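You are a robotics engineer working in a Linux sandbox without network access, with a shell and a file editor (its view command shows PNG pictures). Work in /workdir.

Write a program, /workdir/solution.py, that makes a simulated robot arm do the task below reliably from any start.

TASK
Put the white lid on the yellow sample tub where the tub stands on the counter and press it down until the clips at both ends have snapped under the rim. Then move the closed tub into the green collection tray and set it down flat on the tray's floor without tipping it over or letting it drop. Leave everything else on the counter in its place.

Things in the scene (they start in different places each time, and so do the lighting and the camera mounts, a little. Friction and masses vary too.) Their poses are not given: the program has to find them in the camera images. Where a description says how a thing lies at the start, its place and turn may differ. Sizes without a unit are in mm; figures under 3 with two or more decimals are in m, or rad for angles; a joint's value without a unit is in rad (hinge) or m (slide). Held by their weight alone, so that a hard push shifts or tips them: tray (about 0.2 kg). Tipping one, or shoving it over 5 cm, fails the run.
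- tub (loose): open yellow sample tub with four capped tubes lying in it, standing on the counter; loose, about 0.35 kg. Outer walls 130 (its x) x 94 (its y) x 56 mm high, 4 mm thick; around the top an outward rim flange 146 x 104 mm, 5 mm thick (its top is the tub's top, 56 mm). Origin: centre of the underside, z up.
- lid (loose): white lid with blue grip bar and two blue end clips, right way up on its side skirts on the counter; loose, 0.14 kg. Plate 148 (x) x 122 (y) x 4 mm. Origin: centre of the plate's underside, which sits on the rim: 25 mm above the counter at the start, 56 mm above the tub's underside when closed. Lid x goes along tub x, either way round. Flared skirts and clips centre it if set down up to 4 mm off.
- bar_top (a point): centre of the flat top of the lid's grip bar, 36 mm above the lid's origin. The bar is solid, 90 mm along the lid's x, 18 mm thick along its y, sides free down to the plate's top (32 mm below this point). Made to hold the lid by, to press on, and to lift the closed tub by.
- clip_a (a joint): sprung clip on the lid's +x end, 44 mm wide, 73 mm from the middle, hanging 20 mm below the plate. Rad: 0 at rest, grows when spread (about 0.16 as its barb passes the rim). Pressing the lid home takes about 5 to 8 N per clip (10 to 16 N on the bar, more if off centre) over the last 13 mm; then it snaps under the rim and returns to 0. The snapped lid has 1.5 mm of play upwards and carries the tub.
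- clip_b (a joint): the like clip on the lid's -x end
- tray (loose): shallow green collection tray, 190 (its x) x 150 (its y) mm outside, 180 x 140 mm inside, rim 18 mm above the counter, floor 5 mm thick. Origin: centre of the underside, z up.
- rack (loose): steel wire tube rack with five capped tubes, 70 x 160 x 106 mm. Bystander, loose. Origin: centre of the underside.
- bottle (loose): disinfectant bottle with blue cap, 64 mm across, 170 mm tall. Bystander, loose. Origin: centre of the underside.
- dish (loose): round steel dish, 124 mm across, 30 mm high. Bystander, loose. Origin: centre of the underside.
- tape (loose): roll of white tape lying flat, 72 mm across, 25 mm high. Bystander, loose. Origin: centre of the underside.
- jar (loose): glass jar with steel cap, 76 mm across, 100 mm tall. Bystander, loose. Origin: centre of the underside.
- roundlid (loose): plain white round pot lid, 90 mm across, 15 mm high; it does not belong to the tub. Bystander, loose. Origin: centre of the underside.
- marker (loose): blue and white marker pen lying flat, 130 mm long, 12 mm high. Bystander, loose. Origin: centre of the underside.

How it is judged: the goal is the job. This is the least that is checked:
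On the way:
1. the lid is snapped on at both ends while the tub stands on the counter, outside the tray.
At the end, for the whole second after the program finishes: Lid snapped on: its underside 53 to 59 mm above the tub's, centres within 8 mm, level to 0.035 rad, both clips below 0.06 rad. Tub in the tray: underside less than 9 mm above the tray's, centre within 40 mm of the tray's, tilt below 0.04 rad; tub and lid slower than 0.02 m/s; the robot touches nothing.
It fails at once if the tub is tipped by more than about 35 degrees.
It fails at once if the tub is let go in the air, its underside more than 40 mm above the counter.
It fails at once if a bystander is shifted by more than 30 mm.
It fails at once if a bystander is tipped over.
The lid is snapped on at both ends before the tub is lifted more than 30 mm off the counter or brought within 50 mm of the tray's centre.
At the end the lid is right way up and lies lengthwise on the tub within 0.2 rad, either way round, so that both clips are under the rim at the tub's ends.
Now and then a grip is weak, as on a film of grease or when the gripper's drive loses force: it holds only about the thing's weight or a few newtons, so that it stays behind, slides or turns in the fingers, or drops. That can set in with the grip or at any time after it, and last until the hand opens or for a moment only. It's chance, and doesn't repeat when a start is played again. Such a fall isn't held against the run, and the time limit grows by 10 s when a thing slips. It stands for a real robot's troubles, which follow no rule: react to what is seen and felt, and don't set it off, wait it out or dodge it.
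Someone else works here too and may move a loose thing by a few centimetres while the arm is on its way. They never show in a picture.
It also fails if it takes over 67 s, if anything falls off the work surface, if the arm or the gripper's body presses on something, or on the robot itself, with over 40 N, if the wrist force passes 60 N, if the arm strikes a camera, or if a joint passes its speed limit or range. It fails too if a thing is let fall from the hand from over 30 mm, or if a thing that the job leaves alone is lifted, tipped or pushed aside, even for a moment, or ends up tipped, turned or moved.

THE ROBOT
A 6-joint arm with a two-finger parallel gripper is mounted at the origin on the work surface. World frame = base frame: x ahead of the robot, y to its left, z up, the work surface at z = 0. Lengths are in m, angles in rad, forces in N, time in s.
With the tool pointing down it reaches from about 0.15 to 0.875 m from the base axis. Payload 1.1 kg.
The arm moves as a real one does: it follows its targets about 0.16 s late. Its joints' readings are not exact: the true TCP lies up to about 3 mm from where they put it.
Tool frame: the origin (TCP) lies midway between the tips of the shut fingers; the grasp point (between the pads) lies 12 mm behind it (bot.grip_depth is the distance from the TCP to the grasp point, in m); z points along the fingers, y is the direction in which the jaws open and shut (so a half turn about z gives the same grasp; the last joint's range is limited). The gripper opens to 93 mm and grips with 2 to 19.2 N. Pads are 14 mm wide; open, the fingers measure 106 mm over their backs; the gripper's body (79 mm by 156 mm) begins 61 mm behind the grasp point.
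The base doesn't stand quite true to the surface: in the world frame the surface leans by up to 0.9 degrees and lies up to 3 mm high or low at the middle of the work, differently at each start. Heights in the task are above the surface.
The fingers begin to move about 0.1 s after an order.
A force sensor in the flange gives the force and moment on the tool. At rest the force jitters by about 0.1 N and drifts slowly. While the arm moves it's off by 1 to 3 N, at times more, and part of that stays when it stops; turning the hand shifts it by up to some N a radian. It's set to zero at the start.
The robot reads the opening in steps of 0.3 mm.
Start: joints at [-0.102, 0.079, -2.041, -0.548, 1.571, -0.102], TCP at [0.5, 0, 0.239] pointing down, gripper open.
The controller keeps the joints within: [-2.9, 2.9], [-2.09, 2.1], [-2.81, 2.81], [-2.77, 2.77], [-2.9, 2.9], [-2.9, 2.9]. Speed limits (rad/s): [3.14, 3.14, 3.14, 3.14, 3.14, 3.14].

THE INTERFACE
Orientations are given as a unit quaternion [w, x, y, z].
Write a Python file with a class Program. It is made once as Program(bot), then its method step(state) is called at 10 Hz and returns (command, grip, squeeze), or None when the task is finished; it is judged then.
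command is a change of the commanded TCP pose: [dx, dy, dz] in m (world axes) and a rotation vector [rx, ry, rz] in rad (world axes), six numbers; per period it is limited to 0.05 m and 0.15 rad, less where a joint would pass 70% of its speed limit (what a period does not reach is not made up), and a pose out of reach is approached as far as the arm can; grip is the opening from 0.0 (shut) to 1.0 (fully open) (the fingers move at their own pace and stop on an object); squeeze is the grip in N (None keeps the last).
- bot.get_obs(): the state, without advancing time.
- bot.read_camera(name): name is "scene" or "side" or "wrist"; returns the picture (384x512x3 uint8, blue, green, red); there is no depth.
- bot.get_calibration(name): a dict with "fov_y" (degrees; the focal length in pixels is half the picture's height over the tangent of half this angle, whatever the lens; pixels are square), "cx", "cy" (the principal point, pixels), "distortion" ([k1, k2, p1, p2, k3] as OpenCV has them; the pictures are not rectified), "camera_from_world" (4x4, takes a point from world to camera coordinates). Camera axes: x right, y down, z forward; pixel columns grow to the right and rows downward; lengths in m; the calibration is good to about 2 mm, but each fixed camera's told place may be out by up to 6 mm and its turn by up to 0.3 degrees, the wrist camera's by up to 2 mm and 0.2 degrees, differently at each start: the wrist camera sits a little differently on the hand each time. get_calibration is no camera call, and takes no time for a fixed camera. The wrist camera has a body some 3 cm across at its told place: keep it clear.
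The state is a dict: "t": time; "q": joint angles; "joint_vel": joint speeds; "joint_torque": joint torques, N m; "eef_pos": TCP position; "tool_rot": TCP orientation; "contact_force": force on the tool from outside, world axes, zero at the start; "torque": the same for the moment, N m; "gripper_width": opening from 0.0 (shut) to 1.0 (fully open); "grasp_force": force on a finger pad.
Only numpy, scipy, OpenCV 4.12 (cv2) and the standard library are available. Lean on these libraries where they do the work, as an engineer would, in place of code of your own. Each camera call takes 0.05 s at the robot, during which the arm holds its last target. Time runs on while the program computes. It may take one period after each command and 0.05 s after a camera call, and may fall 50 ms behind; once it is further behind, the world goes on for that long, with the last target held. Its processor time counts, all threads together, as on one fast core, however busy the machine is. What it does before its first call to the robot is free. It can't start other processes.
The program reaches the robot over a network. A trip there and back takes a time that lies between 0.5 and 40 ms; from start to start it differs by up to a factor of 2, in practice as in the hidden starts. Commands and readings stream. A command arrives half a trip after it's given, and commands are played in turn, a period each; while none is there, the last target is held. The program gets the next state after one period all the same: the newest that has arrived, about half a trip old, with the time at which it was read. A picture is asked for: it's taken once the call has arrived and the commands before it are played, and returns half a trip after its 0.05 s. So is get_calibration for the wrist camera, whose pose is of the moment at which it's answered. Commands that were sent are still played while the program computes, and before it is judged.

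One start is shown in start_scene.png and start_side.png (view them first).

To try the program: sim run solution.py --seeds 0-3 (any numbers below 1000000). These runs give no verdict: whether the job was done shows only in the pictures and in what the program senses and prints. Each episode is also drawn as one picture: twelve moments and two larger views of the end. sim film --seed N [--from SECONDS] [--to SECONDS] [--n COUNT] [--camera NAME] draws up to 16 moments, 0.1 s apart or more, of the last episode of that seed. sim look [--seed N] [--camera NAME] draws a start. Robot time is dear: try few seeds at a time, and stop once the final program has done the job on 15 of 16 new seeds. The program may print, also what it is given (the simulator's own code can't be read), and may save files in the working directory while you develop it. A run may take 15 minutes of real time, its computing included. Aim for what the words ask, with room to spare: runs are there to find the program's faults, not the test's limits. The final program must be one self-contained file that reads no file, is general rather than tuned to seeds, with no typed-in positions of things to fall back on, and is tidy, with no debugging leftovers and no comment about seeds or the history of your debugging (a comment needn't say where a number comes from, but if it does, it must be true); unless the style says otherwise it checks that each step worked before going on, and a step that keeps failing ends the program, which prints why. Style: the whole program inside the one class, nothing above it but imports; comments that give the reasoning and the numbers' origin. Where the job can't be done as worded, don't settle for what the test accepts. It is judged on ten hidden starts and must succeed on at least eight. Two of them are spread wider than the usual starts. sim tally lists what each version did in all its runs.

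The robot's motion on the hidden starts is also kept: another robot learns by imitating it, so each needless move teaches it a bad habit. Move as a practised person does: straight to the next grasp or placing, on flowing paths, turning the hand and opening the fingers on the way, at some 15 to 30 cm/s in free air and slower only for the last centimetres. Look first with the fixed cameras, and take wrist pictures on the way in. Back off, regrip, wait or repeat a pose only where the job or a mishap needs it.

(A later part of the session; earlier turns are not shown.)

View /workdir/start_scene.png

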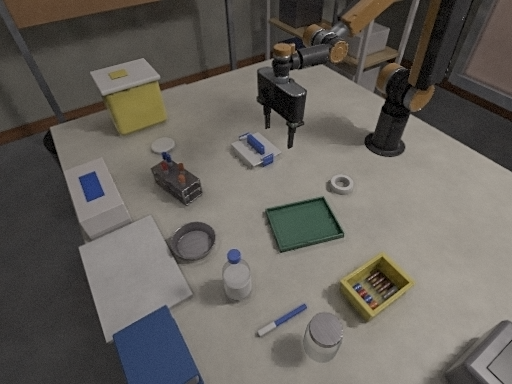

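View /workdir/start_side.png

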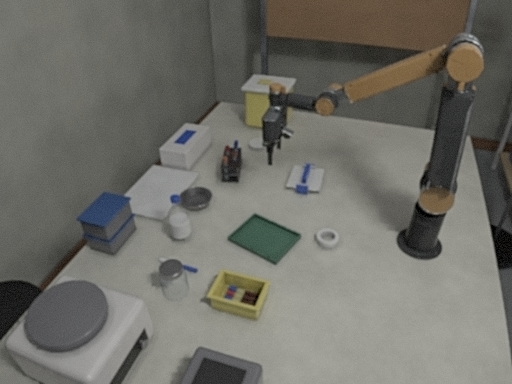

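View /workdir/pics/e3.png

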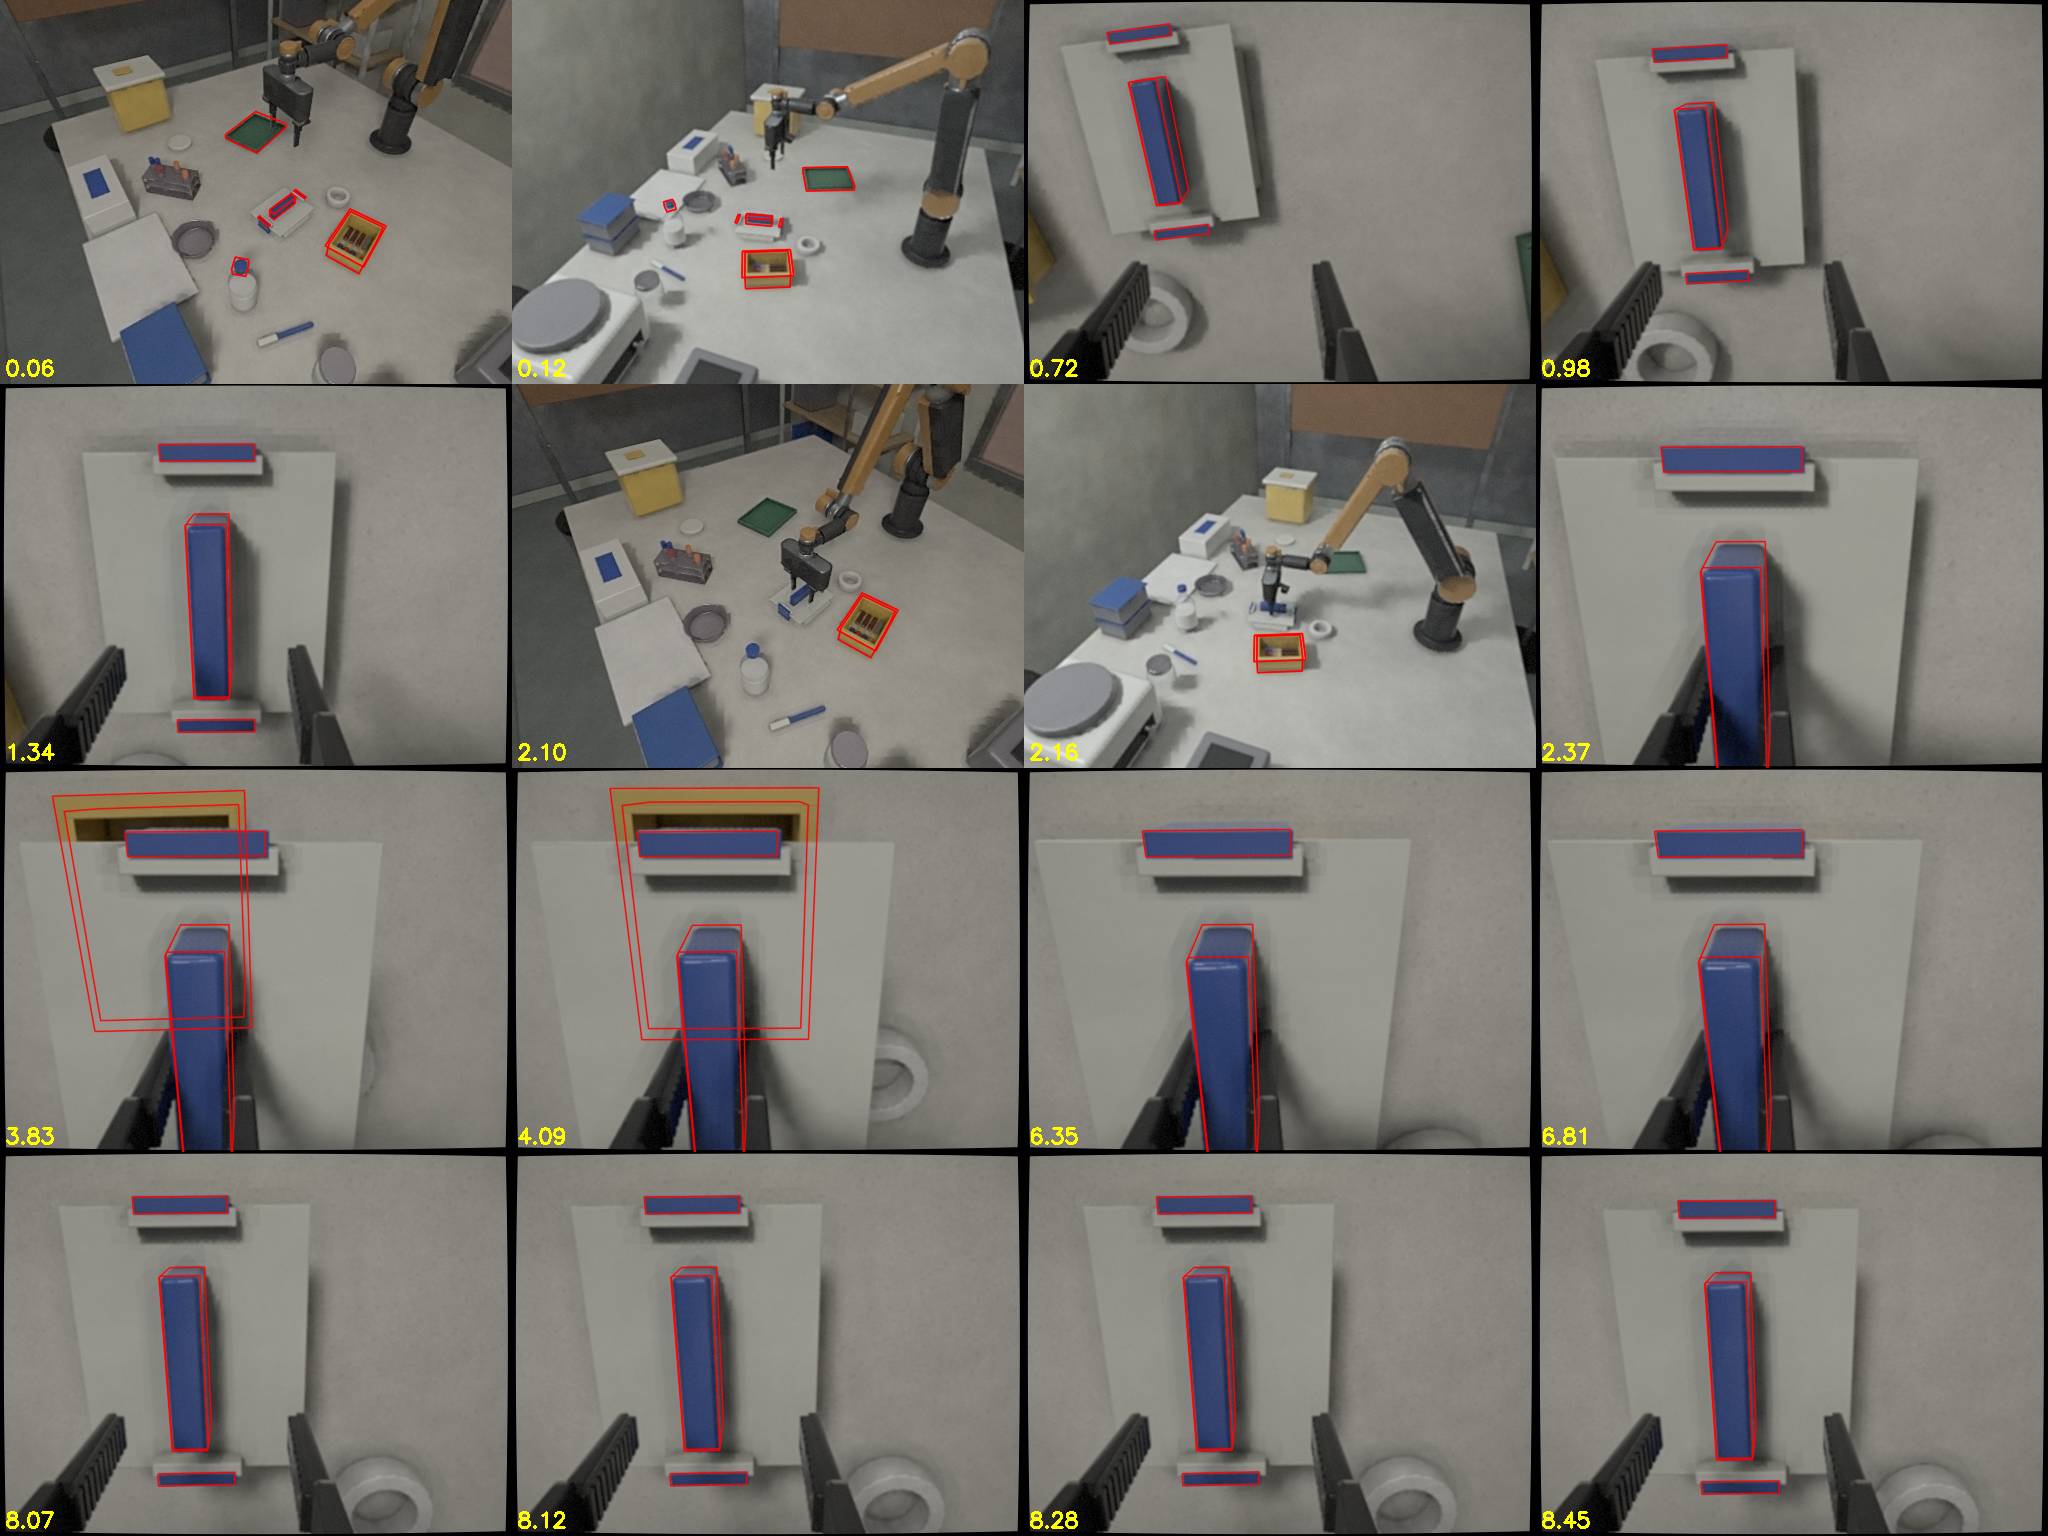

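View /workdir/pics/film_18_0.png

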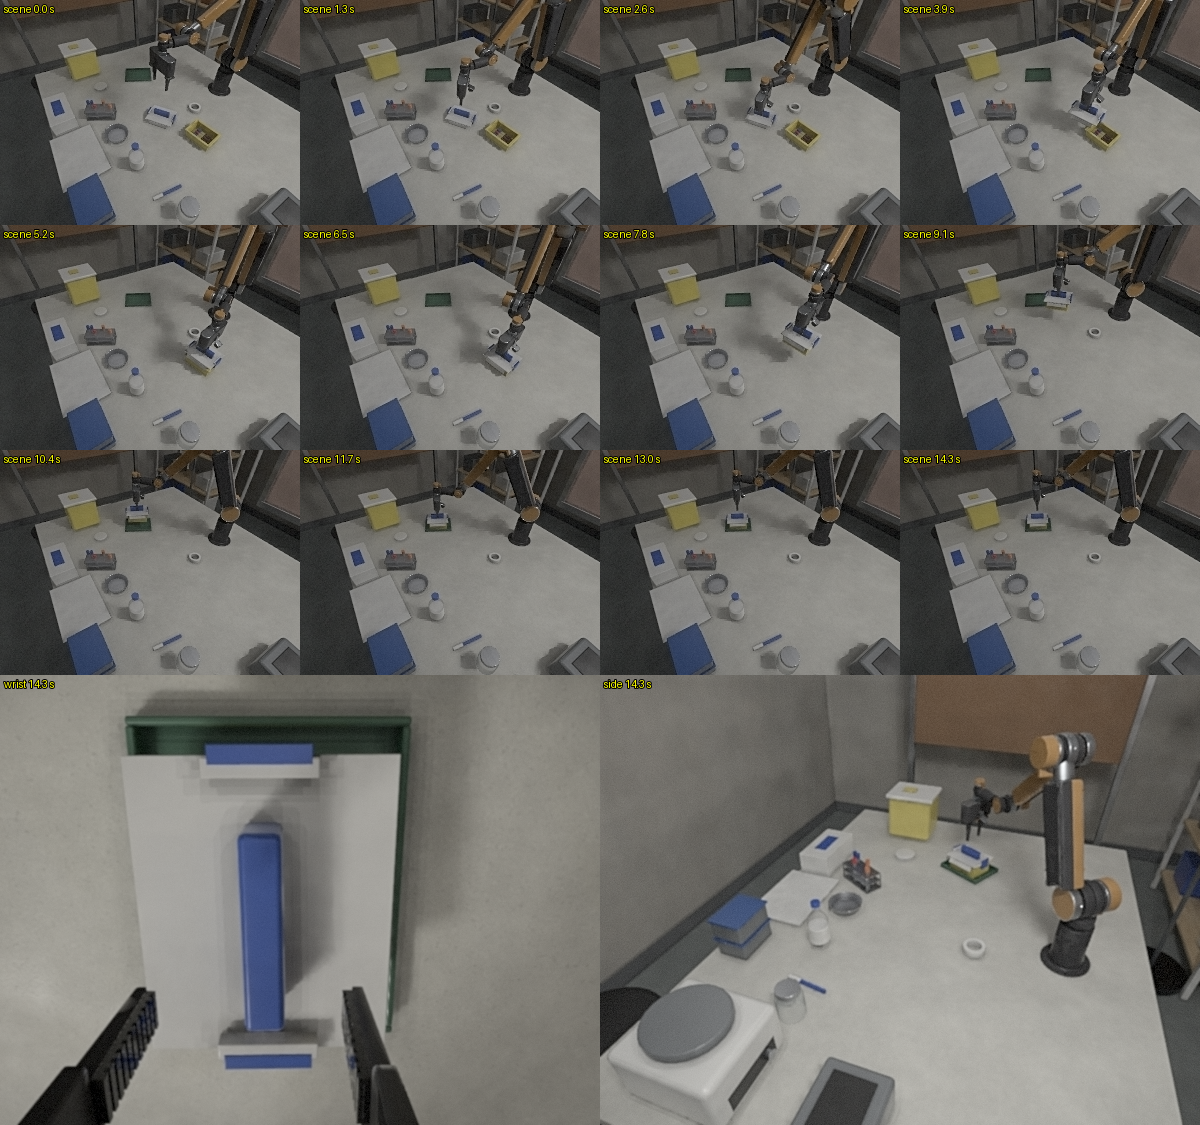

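```bash
cd /workdir; python3 dev/show.py 649_106 s 5.3 9.5; python3 dev/show.py 536_336 s 3 14 | cut -c1-190
```

View /workdir/pics/e.png

```text
5.33 cmd [ 414.4 -361.1  159.5    0.     0.   267.2] act [ 442.1 -310.4  162. ] v 0 Fz -1.8 w 17.9 g 19.2 q6 -0.81 
5.42 cmd [ 407.6 -375.6  155.6    0.     0.   317.9] act [ 431.  -330.7  162. ] v 0 Fz -1.4 w 17.9 g 19.2 q6 -0.92 
5.53 cmd [ 406.1 -384.3  144.7    0.     0.   352.2] act [ 421.2 -348.9  161.5] v 0 Fz -1.3 w 17.9 g 19.2 q6 -1.02 
5.62 cmd [ 410.1 -385.8  130.6    0.     0.   363.2] act [ 413.1 -364.7  159.1] v 0 Fz -0.5 w 17.9 g 19.2 q6 -1.10 
5.68   FIT lid ['wrist'] pose [ -0.2  -0.5 -15.3   0.    2.2   3.5] d [  0.1   0.5  -1.8   0.  -15.9   1. ] err [ 0.3  0.2  1.3  0.  15.6  3.4] m 0.77
5.68   FIT tub ['wrist'] pose [ 418.3 -383.6    0.6    0.     0.   272.8] d [ -5.6  -1.5   0.1   0.    0.  -96.9] err [ 5.6 19.3  4.   0.   0.  50.1] m 0.00
5.78 cmd [ 410.5 -385.   130.     0.     0.   341.9] act [ 407.3 -380.   148.2] v 0 Fz -0.6 w 17.9 g 19.2 q6 -1.18 
5.85   FIT lid ['wrist'] pose [ -0.2  -0.4 -16.2   0.   -5.    4. ] d [ 0.1  0.1 -0.9  0.  -7.1  0.5] err [ 0.3  0.2  1.3  0.  15.8  3.4] m 0.75
5.85   FIT tub ['wrist'] pose [ 412.9 -391.     0.6    0.     0.   360.2] d [-11.   -8.9   0.1   0.    0.   -9.5] err [ 1.   4.4  4.   0.   0.  47.6] m 0.00
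5.96   FIT tub ['scene', 'side'] pose [ 427.4 -375.    -1.8    0.     0.  2476.1] d [ -15.   -19.9   -1.8    0.     0.  -272.8] err [ 2.9  5.4  3.8  0.   0.  62.1] m 1.18
5.96   FIT tub ['scene', 'side'] pose [ 424.5 -380.5   -2.3    0.     0.   335.1] d [  7.  -32.6  -2.3   0.    0.  335.1] err [ 2.7  5.4  3.8  0.   0.  62.2] m 1.24
6.06 cmd [ 410.6 -384.7  129.7    0.     0.   333.4] act [ 410.4 -384.8  131.5] v 0 Fz -1.1 w 17.9 g 19.2 q6 -1.21 
6.16 cmd [ 410.7 -384.6  129.6    0.     0.   330. ] act [ 410.8 -385.3  131.6] v 0 Fz -1.2 w 17.9 g 19.2 q6 -1.20 
6.26 cmd [ 410.7 -384.6  129.5    0.     0.   328.6] act [ 411.  -385.5  131.5] v 0 Fz -1.1 w 17.9 g 19.2 q6 -1.18 
6.36 cmd [ 410.7 -384.5  129.5    0.     0.   328. ] act [ 411.2 -385.4  131.3] v 0 Fz -1.7 w 17.9 g 19.2 q6 -1.18 
6.46 cmd [ 410.7 -384.5  129.5    0.     0.   327.8] act [ 411.5 -385.2  131.1] v 0 Fz -1.3 w 17.9 g 19.2 q6 -1.17 
6.56 cmd [ 410.7 -384.5  129.5    0.     0.   327.7] act [ 411.6 -385.1  131. ] v 0 Fz -1.5 w 17.9 g 19.2 q6 -1.17 
6.66 cmd [ 410.7 -384.5  129.5    0.     0.   327.7] act [ 411.6 -385.   130.9] v 0 Fz -1.3 w 17.9 g 19.2 q6 -1.17 
6.76 cmd [ 410.7 -384.5  129.5    0.     0.   327.7] act [ 411.7 -385.   130.9] v 0 Fz -1.6 w 17.9 g 19.2 q6 -1.17 
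6.86 cmd [ 410.7 -384.5  129.5    0.     0.   327.7] act [ 411.5 -384.8  130.7] v 0 Fz -1.2 w 17.9 g 19.2 q6 -1.17 
6.96 cmd [ 410.7 -384.5  129.5    0.     0.   327.7] act [ 411.5 -384.7  130.6] v 0 Fz -1.3 w 17.9 g 19.2 q6 -1.17 
7.06 cmd [ 410.7 -384.5  129.5    0.     0.   327.7] act [ 411.4 -384.7  130.5] v 0 Fz -1.2 w 17.9 g 19.2 q6 -1.17 
7.16 cmd [ 410.7 -384.5  129.5    0.     0.   327.7] act [ 411.4 -384.6  130.5] v 0 Fz -1.3 w 17.9 g 19.2 q6 -1.17 
7.26 cmd [ 410.7 -384.5  129.5    0.     0.   327.7] act [ 411.4 -384.6  130.5] v 0 Fz -1.3 w 17.9 g 19.2 q6 -1.17 
7.36 cmd [ 410.7 -384.5  129.5    0.     0.   327.7] act [ 411.4 -384.6  130.5] v 0 Fz -1.2 w 17.9 g 19.2 q6 -1.17 
7.46 cmd [ 410.7 -384.5  129.5    0.     0.   327.7] act [ 411.4 -384.6  130.5] v 0 Fz -1.1 w 17.9 g 19.2 q6 -1.17 
7.56 cmd [ 410.7 -384.5  129.5    0.     0.   327.7] act [ 411.4 -384.6  130.5] v 0 Fz -1.1 w 17.9 g 19.2 q6 -1.17 
7.66 cmd [ 410.7 -384.5  129.5    0.     0.   327.7] act [ 411.4 -384.6  130.5] v 0 Fz -1.1 w 17.9 g 19.2 q6 -1.17 
7.76 cmd [ 410.7 -384.5  129.5    0.     0.   327.7] act [ 411.4 -384.6  130.5] v 0 Fz -1.3 w 17.9 g 19.2 q6 -1.17 
7.86 cmd [ 410.7 -384.5  129.5    0.     0.   327.7] act [ 411.4 -384.6  130.5] v 0 Fz -1.0 w 17.9 g 19.2 q6 -1.17 
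7.96 cmd [ 410.7 -384.5  129.5    0.     0.   327.7] act [ 411.4 -384.6  130.4] v 0 Fz -1.1 w 17.9 g 19.2 q6 -1.17 
8.06 cmd [ 410.7 -384.5  129.5    0.     0.   327.7] act [ 411.4 -384.6  130.5] v 0 Fz -1.1 w 17.9 g 19.2 q6 -1.17 
8.16 cmd [ 410.7 -384.5  129.5    0.     0.   327.7] act [ 411.4 -384.6  130.5] v 0 Fz -1.3 w 17.9 g 19.2 q6 -1.17 
8.26 cmd [ 410.7 -384.5  129.5    0.     0.   327.7] act [ 411.4 -384.6  130.5] v 0 Fz -1.4 w 17.9 g 19.2 q6 -1.17 
8.36 cmd [ 410.7 -384.5  129.5    0.     0.   327.7] act [ 411.4 -384.6  130.5] v 0 Fz -1.3 w 17.9 g 19.2 q6 -1.17 
8.46 cmd [ 410.7 -384.5  129.5    0.     0.   327.7] act [ 411.4 -384.6  130.5] v 0 Fz -1.3 w 17.9 g 19.2 q6 -1.17 
8.56 cmd [ 410.7 -384.5  129.5    0.     0.   327.7] act [ 411.4 -384.6  130.5] v 0 Fz -1.2 w 17.9 g 19.2 q6 -1.17 
8.66 cmd [ 410.7 -384.5  129.5    0.     0.   327.7] act [ 411.4 -384.6  130.5] v 0 Fz -1.2 w 17.9 g 19.2 q6 -1.17 
8.76 cmd [ 410.7 -384.5  129.5    0.     0.   327.7] act [ 411.4 -384.6  130.5] v 0 Fz -1.3 w 17.9 g 19.2 q6 -1.17 
8.86 cmd [ 410.7 -384.5  129.5    0.     0.   327.7] act [ 411.4 -384.6  130.5] v 0 Fz -1.2 w 17.9 g 19.2 q6 -1.17 
8.96 cmd [ 410.7 -384.5  129.5    0.     0.   327.7] act [ 411.4 -384.6  130.5] v 0 Fz -1.1 w 17.9 g 19.2 q6 -1.17 
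9.06 cmd [ 410.7 -384.5  129.5    0.     0.   327.7] act [ 411.4 -384.6  130.5] v 0 Fz -1.1 w 17.9 g 19.2 q6 -1.17 
9.16 cmd [ 410.7 -384.5  129.5    0.     0.   327.7] act [ 411.4 -384.6  130.5] v 0 Fz -1.4 w 17.9 g 19.2 q6 -1.17 
9.26 cmd [ 410.7 -384.5  129.5    0.     0.   327.7] act [ 411.4 -384.6  130.5] v 0 Fz -1.2 w 17.9 g 19.2 q6 -1.17 
9.36 cmd [ 410.7 -384.5  129.5    0.     0.   327.7] act [ 411.4 -384.6  130.4] v 0 Fz -1.3 w 17.9 g 19.2 q6 -1.17 
9.46 cmd [ 410.7 -384.5  129.5    0.     0.   327.7] act [ 411.4 -384.6  130.5] v 0 Fz -0.9 w 17.9 g 19.2 q6 -1.17 
3.01   FIT tub ['scene', 'side'] pose [417.7  79.5  -5.    0.    0.  -17.6] d [-12.2  -9.9  -5.    0.    0.  -17.6] err [ 1.7  2.4  2.5  0.   0.  31.6] m 1.37
3.01   FIT tub ['scene', 'side'] pose [417.7  79.5  -5.1   0.    0.  -21.5] d [  3.7 -15.4  -5.1   0.    0.  -21.5] err [ 1.7  2.4  2.5  0.   0.  32.1] m 1.37
3.11 cmd [  535.    339.4    41.6     0.      0.  -1480.5] act [535.9 339.5  34. ] v 0 Fz 1.5 w 17.9 g 19.1 q6 1.97 [  113.4   261.4   -30.6     0.8   -23.1 -1462.1]
3.17   FIT lid ['wrist'] pose [  1.1   0.6 -13.7   0.  -21.   -3.1] d [  1.1   0.6  -2.7   0.  -21.   -3.1] err [ 0.3  0.2  1.3  0.  16.1  3.4] m 0.74
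3.27 cmd [  535.    339.4    59.6     0.      0.  -1480.5] act [535.9 339.5  34. ] v 0 Fz 1.5 w 17.9 g 19.2 q6 1.97 
3.37 cmd [  535.    339.4    86.5     0.      0.  -1480.5] act [534.3 338.7  35.8] v 0 Fz -2.7 w 17.9 g 19.1 q6 1.97 
3.47 cmd [  534.9   339.2   110.4     0.      0.  -1479.7] act [533.9 338.4  48. ] v 0 Fz -2.0 w 17.9 g 19.1 q6 1.97 
3.57 cmd [  534.3   338.1   131.7     0.      0.  -1473.7] act [533.8 338.4  69.2] v 0 Fz -3.3 w 17.9 g 19.1 q6 1.97 
3.67 cmd [  531.5   333.1   149.5     0.      0.  -1445.5] act [534.5 338.8  94.3] v 0 Fz -2.1 w 17.9 g 19.1 q6 1.96 
3.77 cmd [  524.5   320.6   158.5     0.      0.  -1375.3] act [534.2 338.6 117.4] v 0 Fz -1.9 w 17.9 g 19.1 q6 1.96 
3.87 cmd [  513.4   301.    160.6     0.      0.  -1265. ] act [532.2 336.2 137.4] v 0 Fz -2.3 w 17.9 g 19.1 q6 1.94 
3.97 cmd [  502.2   281.1   160.7     0.      0.  -1153. ] act [528.3 328.4 152.3] v 0 Fz -2.8 w 17.9 g 19.1 q6 1.88 
4.07 cmd [  491.    261.2   160.7     0.      0.  -1041. ] act [519.5 313.1 158.6] v 0 Fz -0.9 w 17.9 g 19.1 q6 1.78 
4.17 cmd [ 479.8  241.3  160.7    0.     0.  -929. ] act [508.8 294.1 160.5] v 0 Fz -1.3 w 17.9 g 19.1 q6 1.65 
4.27 cmd [ 468.6  221.4  160.7    0.     0.  -817. ] act [497.8 274.2 161. ] v 0 Fz -1.2 w 17.9 g 19.1 q6 1.52 
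4.37 cmd [ 457.3  201.5  160.7    0.     0.  -705. ] act [486.7 254.3 161.1] v 0 Fz 0.9 w 17.9 g 19.1 q6 1.38 
4.47 cmd [ 446.1  181.6  160.7    0.     0.  -593. ] act [475.5 234.3 161.1] v 0 Fz -1.7 w 17.9 g 19.1 q6 1.25 
4.57 cmd [ 434.9  161.6  160.7    0.     0.  -481. ] act [464.4 214.3 161.2] v 0 Fz -0.9 w 17.9 g 19.1 q6 1.10 
4.67 cmd [ 424.5  143.2  160.7    0.     0.  -377.6] act [453.2 194.4 161.3] v 0 Fz -2.2 w 17.9 g 19.1 q6 0.96 
4.77 cmd [ 415.2  126.6  160.7    0.     0.  -284.2] act [442.  174.4 161.3] v 0 Fz -1.3 w 17.9 g 19.1 q6 0.82 
4.87 cmd [ 407.   111.8  160.4    0.     0.  -200.9] act [431.3 155.3 161.4] v 0 Fz -1.3 w 17.9 g 19.1 q6 0.68 
4.97 cmd [ 400.2   98.8  158.8    0.     0.  -127.5] act [421.5 137.6 161.4] v 0 Fz -1.0 w 17.9 g 19.1 q6 0.54 
5.07 cmd [396.2  87.5 152.7   0.    0.  -64.3] act [412.6 121.7 161.3] v 0 Fz -1.1 w 17.9 g 19.1 q6 0.42 
5.17 cmd [398.6  80.9 136.7   0.    0.  -27.7] act [405.1 107.7 160.4] v 0 Fz -0.7 w 17.9 g 19.1 q6 0.31 
5.27 cmd [405.7  81.9 124.8   0.    0.  -38.5] act [400.1  95.5 156.9] v 0 Fz -1.8 w 17.9 g 19.1 q6 0.22 
5.33   FIT lid ['wrist'] pose [  0.2   0.8 -14.6   0.    9.   -1.2] d [-0.9  0.2 -0.9  0.  30.   1.8] err [ 0.3  0.3  1.4  0.  16.   3.5] m 0.77
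5.33   FIT tub ['wrist'] pose [420.9  83.7  -2.1   0.    0.  -49.5] d [  3.2   4.3   2.9   0.    0.  -28.1] err [0.2 0.6 1.6 0.  0.  6.7] m 0.85
5.42 cmd [411.1  82.6 114.5   0.    0.  -46.5] act [399.   83.6 142.3] v 0 Fz -2.4 w 17.9 g 19.1 q6 0.12 
5.48   FIT lid ['wrist'] pose [  0.1   0.8 -14.3   0.   20.   -0.7] d [-0.1 -0.   0.3  0.  11.1  0.6] err [ 0.3  0.3  1.4  0.  16.7  3.5] m 0.77
5.48   FIT tub ['wrist'] pose [421.1  83.9  -0.9   0.    0.  -53. ] d [ 0.2  0.1  1.2  0.   0.  -3.5] err [0.2 0.5 1.4 0.  0.  6. ] m 0.86
5.58 cmd [415.1  82.9 105.7   0.    0.  -50. ] act [403.5  82.3 128.5] v 0 Fz -1.6 w 17.9 g 19.1 q6 0.11 
5.68 cmd [418.   83.   98.9   0.    0.  -51.4] act [408.2  82.7 121.5] v 0 Fz -1.3 w 17.9 g 19.1 q6 0.12 
5.78 cmd [419.8  83.   94.2   0.    0.  -52. ] act [412.4  83.  112.5] v 0 Fz -1.8 w 17.9 g 19.1 q6 0.12 
5.88 cmd [420.7  83.   92.    0.    0.  -52.2] act [415.6  83.3 104.5] v 0 Fz -1.7 w 17.9 g 19.1 q6 0.13 
5.98 cmd [420.9  83.   91.4   0.    0.  -52.3] act [418.3  83.4  98.5] v 0 Fz -1.5 w 17.9 g 19.1 q6 0.13 
6.08 cmd [420.9  83.   88.4   0.    0.  -52.3] act [420.1  83.2  94.7] v 0 Fz -0.9 w 17.9 g 19.1 q6 0.13 [-0.9  0.1 25.3 -0.6 18.4  1.7]
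6.18 cmd [420.9  83.   85.4   0.    0.  -52.3] act [421.   83.1  93.1] v 0 Fz -1.2 w 17.9 g 19.1 q6 0.13 [ 0.1  0.1 23.6 -0.5 17.6  0.9]
6.28 cmd [420.9  83.   82.4   0.    0.  -52.3] act [421.8  83.1  91.4] v 0 Fz -1.5 w 17.9 g 19.1 q6 0.13 [ 0.9  0.1 22.  -0.2 16.   0.5]
6.38 cmd [420.9  83.   79.4   0.    0.  -52.3] act [422.5  83.1  88.9] v 0 Fz -1.3 w 17.9 g 19.1 q6 0.13 [ 1.6  0.1 19.5 -0.1 15.1  0.3]
6.48 cmd [420.9  83.   76.4   0.    0.  -52.3] act [422.6  83.   85.9] v 0 Fz -1.6 w 17.9 g 19.1 q6 0.13 [ 1.7  0.1 16.5 -0.  15.3  0.2]
6.58 cmd [420.9  83.   73.5   0.    0.  -52.3] act [422.   83.   82.4] v 0 Fz -0.3 w 17.9 g 19.1 q6 0.13 [ 1.1  0.1 13.  -0.1 16.8  0.2]
6.68 cmd [420.9  83.   71.6   0.    0.  -52.3] act [421.7  83.   79.3] v 0 Fz 0.2 w 17.9 g 19.1 q6 0.13 [ 0.8  0.   9.8 -0.1 17.4  0.2]
6.78 cmd [420.9  83.   70.    0.    0.  -52.3] act [422.1  83.   76.7] v 0 Fz 2.6 w 17.9 g 19.1 q6 0.13 [ 1.3  0.1  7.3  0.  15.8  0.2]
6.88 cmd [420.9  83.   68.3   0.    0.  -52.3] act [422.4  83.   74.5] v 0 Fz 2.7 w 17.9 g 19.2 q6 0.13 [ 1.6  0.1  5.1  0.1 15.1  0.2]
6.98 cmd [420.9  83.   66.8   0.    0.  -52.3] act [422.4  83.1  72.6] v 0 Fz 3.5 w 17.9 g 19.2 q6 0.13 [ 1.5  0.1  3.2  0.1 15.2  0. ]
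7.08 cmd [420.9  83.   65.1   0.    0.  -52.3] act [421.5  83.1  70.3] v 0 Fz 1.9 w 17.9 g 19.2 q6 0.13 [ 0.6  0.1  0.9  0.2 17.7  0.1]
7.18 cmd [420.9  83.   63.5   0.    0.  -52.3] act [421.9  83.1  69.1] v 0 Fz 3.7 w 17.9 g 19.2 q6 0.13 [ 1.   0.1 -0.4  0.4 15.8  0.1]
7.28 cmd [420.9  83.   61.8   0.    0.  -52.3] act [421.9  83.1  67.3] v 0 Fz 2.1 w 17.9 g 19.2 q6 0.13 [ 1.   0.1 -2.1  0.3 16.3  0.1]
7.38 cmd [420.9  83.   61.2   0.    0.  -52.3] act [423.2  83.2  67.1] v 0 Fz 18.3 w 17.9 g 19.2 q6 0.13 [ 2.4  0.3 -2.4  1.1 10.7  0.1]
7.48 cmd [420.9  83.   70.2   0.    0.  -52.3] act [424.4  83.3  67. ] v 0 Fz 26.8 w 17.9 g 19.2 q6 0.13 [ 4.1  0.5 -2.5  2.   6.4  1.3]
7.54   FIT lid ['wrist'] pose [ -0.2   0.8 -14.4   0.   23.2   0.5] d [-0.3 -0.  -0.1  0.   3.2  1.2] err [ 0.3  0.2  1.4  0.  16.8  3.5] m 0.78
7.66   FIT tray ['scene', 'side'] pose [ 384.5 -215.8   -1.7    0.     0.    58.9] d [-5.6 -5.2 -1.7  0.   0.  58.9] err [ 2.7  4.8  3.6  0.   0.  35.3] m 1.50
7.66   FIT tray ['scene', 'side'] pose [ 384.4 -215.7   -1.7    0.     0.    59.5] d [ 17.6 -13.7  -1.7   0.    0.   59.5] err [ 2.8  4.8  3.6  0.   0.  35.5] m 1.50
7.76 cmd [420.9  83.   88.2   0.    0.  -52.3] act [425.9  83.4  67. ] v 0 Fz 26.0 w 17.9 g 19.2 q6 0.13 
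7.86 cmd [420.9  83.  115.2   0.    0.  -52.3] act [422.7  83.1  67.4] v 0 Fz -0.4 w 17.9 g 19.2 q6 0.13 
7.96 cmd [420.9  82.9 139.9   0.    0.  -52.2] act [417.9  82.5  75.3] v 0 Fz -7.0 w 17.9 g 19.2 q6 0.13 
8.06 cmd [420.8  81.5 162.    0.    0.  -51.7] act [416.9  82.5  95. ] v 0 Fz -6.6 w 17.9 g 19.2 q6 0.13 
8.22 cmd [420.2  75.  180.3   0.    0.  -49.3] act [419.7  82.7 132. ] v 0 Fz -4.9 w 17.9 g 19.2 q6 0.13 
8.32 cmd [418.5  57.9 190.    0.    0.  -42.9] act [417.7  81.6 145.8] v 0 Fz -6.8 w 17.9 g 19.2 q6 0.13 
8.43 cmd [415.9  30.1 192.3   0.    0.  -32.6] act [417.9  77.7 164.2] v 0 Fz -5.1 w 17.9 g 19.2 q6 0.11 
8.53 cmd [413.3   2.2 192.4   0.    0.  -22.3] act [417.6  66.5 179. ] v 0 Fz -5.2 w 17.9 g 19.2 q6 0.08 
8.62 cmd [410.6 -25.6 192.4   0.    0.  -11.9] act [416.5  45.6 186.8] v 0 Fz -4.9 w 17.9 g 19.2 q6 0.02 
8.72 cmd [408.  -53.5 192.4   0.    0.   -1.5] act [414.3  19.3 189.3] v 0 Fz -6.0 w 17.9 g 19.2 q6 -0.05 
8.82 cmd [405.4 -81.4 192.4   0.    0.    8.9] act [411.5  -8.3 189.5] v 0 Fz -5.8 w 17.9 g 19.2 q6 -0.13 
8.93 cmd [ 402.7 -109.3  192.4    0.     0.    19.2] act [408.8 -36.  189.6] v 0 Fz -6.5 w 17.9 g 19.2 q6 -0.20 
9.03 cmd [ 400.1 -136.8  192.4    0.     0.    29.5] act [405.5 -63.6 189.5] v 0 Fz -6.4 w 17.9 g 19.2 q6 -0.28 
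9.12 cmd [ 397.7 -161.7  192.3    0.     0.    38.7] act [402.5 -91.1 189.5] v 0 Fz -4.9 w 17.9 g 19.2 q6 -0.36 
9.22 cmd [ 395.5 -184.   191.1    0.     0.    47. ] act [ 399.8 -118.5  189.5] v 0 Fz -5.3 w 17.9 g 19.2 q6 -0.43 
9.32 cmd [ 393.3 -202.8  185.3    0.     0.    54. ] act [ 397.2 -144.5  189.4] v 0 Fz -5.3 w 17.9 g 19.2 q6 -0.50 
9.43 cmd [ 391.2 -213.3  169.2    0.     0.    57.9] act [ 395.  -168.2  188.7] v 0 Fz -5.5 w 17.9 g 19.2 q6 -0.56 
9.53 cmd [ 388.1 -217.4  146.4    0.     0.    40.6] act [ 393.  -189.1  185.4] v 0 Fz -5.1 w 17.9 g 19.2 q6 -0.61 
9.59   FIT lid ['wrist'] pose [  0.4   0.7 -13.5   0.   -3.4   0.5] d [  0.6  -0.1   0.9   0.  -26.7   0. ] err [ 0.3  0.2  1.3  0.  16.7  3.5] m 0.80
9.59   FIT tray ['wrist'] pose [ 382.5 -218.5   -6.3    0.     0.    29.1] d [ -1.8  -2.8  -4.5   0.    0.  -30.3] err [0.3 1.  2.7 0.  0.  5.7] m 0.80
9.69 cmd [ 386.2 -218.5  128.1    0.     0.    33.4] act [ 390.2 -209.5  170. ] v 0 Fz -4.9 w 17.9 g 19.2 q6 -0.66 
9.79 cmd [ 384.9 -218.9  113.1    0.     0.    30.6] act [ 389.7 -214.6  157.6] v 0 Fz -3.2 w 17.9 g 19.2 q6 -0.67 
9.89 cmd [ 383.9 -218.3  101.3    0.     0.    27.9] act [ 386.9 -216.6  138.6] v 0 Fz -5.7 w 17.9 g 19.2 q6 -0.67 
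9.96   FIT lid ['wrist'] pose [  0.5   0.7 -14.    0.  -10.1   1.4] d [ 0.1 -0.  -0.5  0.  -6.7  0.9] err [ 0.3  0.2  1.3  0.  16.7  3.5] m 0.81
9.96   FIT tray ['wrist'] pose [ 382.6 -217.3   -6.     0.     0.    27.5] d [ 0.1  1.2  0.3  0.   0.  -1.7] err [0.2 0.6 1.4 0.  0.  4.5] m 0.83
10.06 cmd [ 383.1 -218.    91.9    0.     0.    26.8] act [ 383.4 -217.1  114.4] v 0 Fz -5.9 w 17.9 g 19.2 q6 -0.66 
10.16 cmd [ 382.6 -218.    84.9    0.     0.    26.4] act [ 383.7 -217.6  106.6] v 0 Fz -4.4 w 17.9 g 19.2 q6 -0.66 
10.26 cmd [ 382.3 -217.9   80.3    0.     0.    26.2] act [ 382.7 -217.2   96.9] v 0 Fz -4.8 w 17.9 g 19.2 q6 -0.66 
10.36 cmd [ 382.1 -217.9   78.3    0.     0.    26.1] act [ 381.9 -216.9   88.4] v 0 Fz -5.6 w 17.9 g 19.2 q6 -0.66 
10.46 cmd [ 382.1 -217.9   78.     0.     0.    26.1] act [ 382.  -217.2   83. ] v 0 Fz -5.4 w 17.9 g 19.2 q6 -0.66 
10.56 cmd [ 382.1 -217.9   76.     0.     0.    26.1] act [ 382.2 -217.5   80.1] v 0 Fz -6.1 w 17.9 g 19.2 q6 -0.66 
10.66 cmd [ 382.1 -217.9   74.     0.     0.    26.1] act [ 382.5 -217.8   79.1] v 0 Fz -5.4 w 17.9 g 19.2 q6 -0.66 
10.76 cmd [ 382.1 -217.9   72.     0.     0.    26.1] act [ 382.8 -218.1   78.2] v 0 Fz -5.6 w 17.9 g 19.2 q6 -0.66 
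10.86 cmd [ 382.1 -217.9   70.     0.     0.    26.1] act [ 382.8 -218.    76.3] v 0 Fz -5.1 w 17.9 g 19.2 q6 -0.66 
10.96 cmd [ 382.1 -217.9   68.     0.     0.    26.1] act [ 383.1 -218.2   74.5] v 0 Fz -2.5 w 17.9 g 19.2 q6 -0.66 
11.06 cmd [ 382.1 -217.9   68.     0.     0.    26.1] act [ 383.7 -218.6   73.2] v 0 Fz 1.5 w 17.9 g 19.2 q6 -0.66 
11.12   FIT lid ['wrist'] pose [  0.7   0.6 -14.    0.  -14.    2.8] d [ 0.1 -0.1 -0.   0.  -3.8  1.4] err [ 0.3  0.2  1.3  0.  16.5  3.4] m 0.82
11.12   FIT tray ['wrist'] pose [ 382.5 -217.6   -3.8    0.     0.    28.3] d [-0.1 -0.3  2.2  0.   0.   0.9] err [0.1 0.4 0.7 0.  0.  2.9] m 0.80
11.22 cmd [ 382.1 -217.9   68.     0.     0.    26.1] act [ 385.3 -219.5   72.8] v 0 Fz 18.2 w 17.9 g 19.4 q6 -0.66 
11.32 cmd [ 382.1 -217.9   77.     0.     0.    26.1] act [ 384.  -218.8   70.6] v 0 Fz 0.1 w 34.1 g 0.0 q6 -0.66 
11.43 cmd [ 382.1 -217.9   94.8    0.     0.    26.1] act [ 383.4 -218.5   69.7] v 0 Fz -0.1 w 56.0 g 0.0 q6 -0.66 
11.53 cmd [ 382.1 -217.9  109.2    0.     0.    26.1] act [ 381.9 -217.4   72.2] v 0 Fz -1.2 w 59.8 g 0.0 q6 -0.66 
11.62 cmd [ 382.1 -217.9  121.1    0.     0.    26.1] act [ 381.4 -217.    83.9] v 0 Fz -0.7 w 60.4 g 0.0 q6 -0.66 
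11.72 cmd [ 382.1 -217.9  130.6    0.     0.    26.1] act [ 382.1 -217.5   99.5] v 0 Fz 0.2 w 60.4 g 0.0 q6 -0.66 
11.82 cmd [ 382.1 -217.9  137.5    0.     0.    26.1] act [ 382.3 -217.6  113.1] v 0 Fz 0.3 w 60.4 g 0.0 q6 -0.66 
11.93 cmd [ 382.1 -217.9  141.9    0.     0.    26.1] act [ 382.3 -217.7  124.2] v 0 Fz 0.6 w 60.4 g 0.0 q6 -0.66 
12.03 cmd [ 382.1 -217.9  143.9    0.     0.    26.1] act [ 382.3 -217.6  132.7] v 0 Fz 0.0 w 60.4 g 0.0 q6 -0.66 
12.12 cmd [ 382.1 -217.9  144.1    0.     0.    26.1] act [ 382.4 -217.7  138.9] v 0 Fz -0.5 w 60.4 g 0.0 q6 -0.66 
12.22 cmd [ 382.1 -217.9  144.1    0.     0.    26.1] act [ 382.5 -217.9  142.7] v 0 Fz 0.6 w 60.4 g 0.0 q6 -0.66 
12.32 cmd [ 382.1 -217.9  144.1    0.     0.    26.1] act [ 382.6 -217.9  144.2] v 0 Fz 0.1 w 60.4 g 0.0 q6 -0.66 
12.39   FIT lid ['wrist'] pose [ 386.5 -218.9   63.2   -2.8  -20.9   27.8] d [ 1.9 -0.7  4.1  0.   0.  -1. ] err [0.2 0.1 0.4 0.  0.  3.3] m 0.81
12.39   FIT tray ['wrist'] pose [ 382.9 -217.4   -3.9    0.     0.    28.9] d [ 0.4  0.2 -0.1  0.   0.   0.6] err [0.2 0.4 1.3 0.  0.  4. ] m 0.81
```

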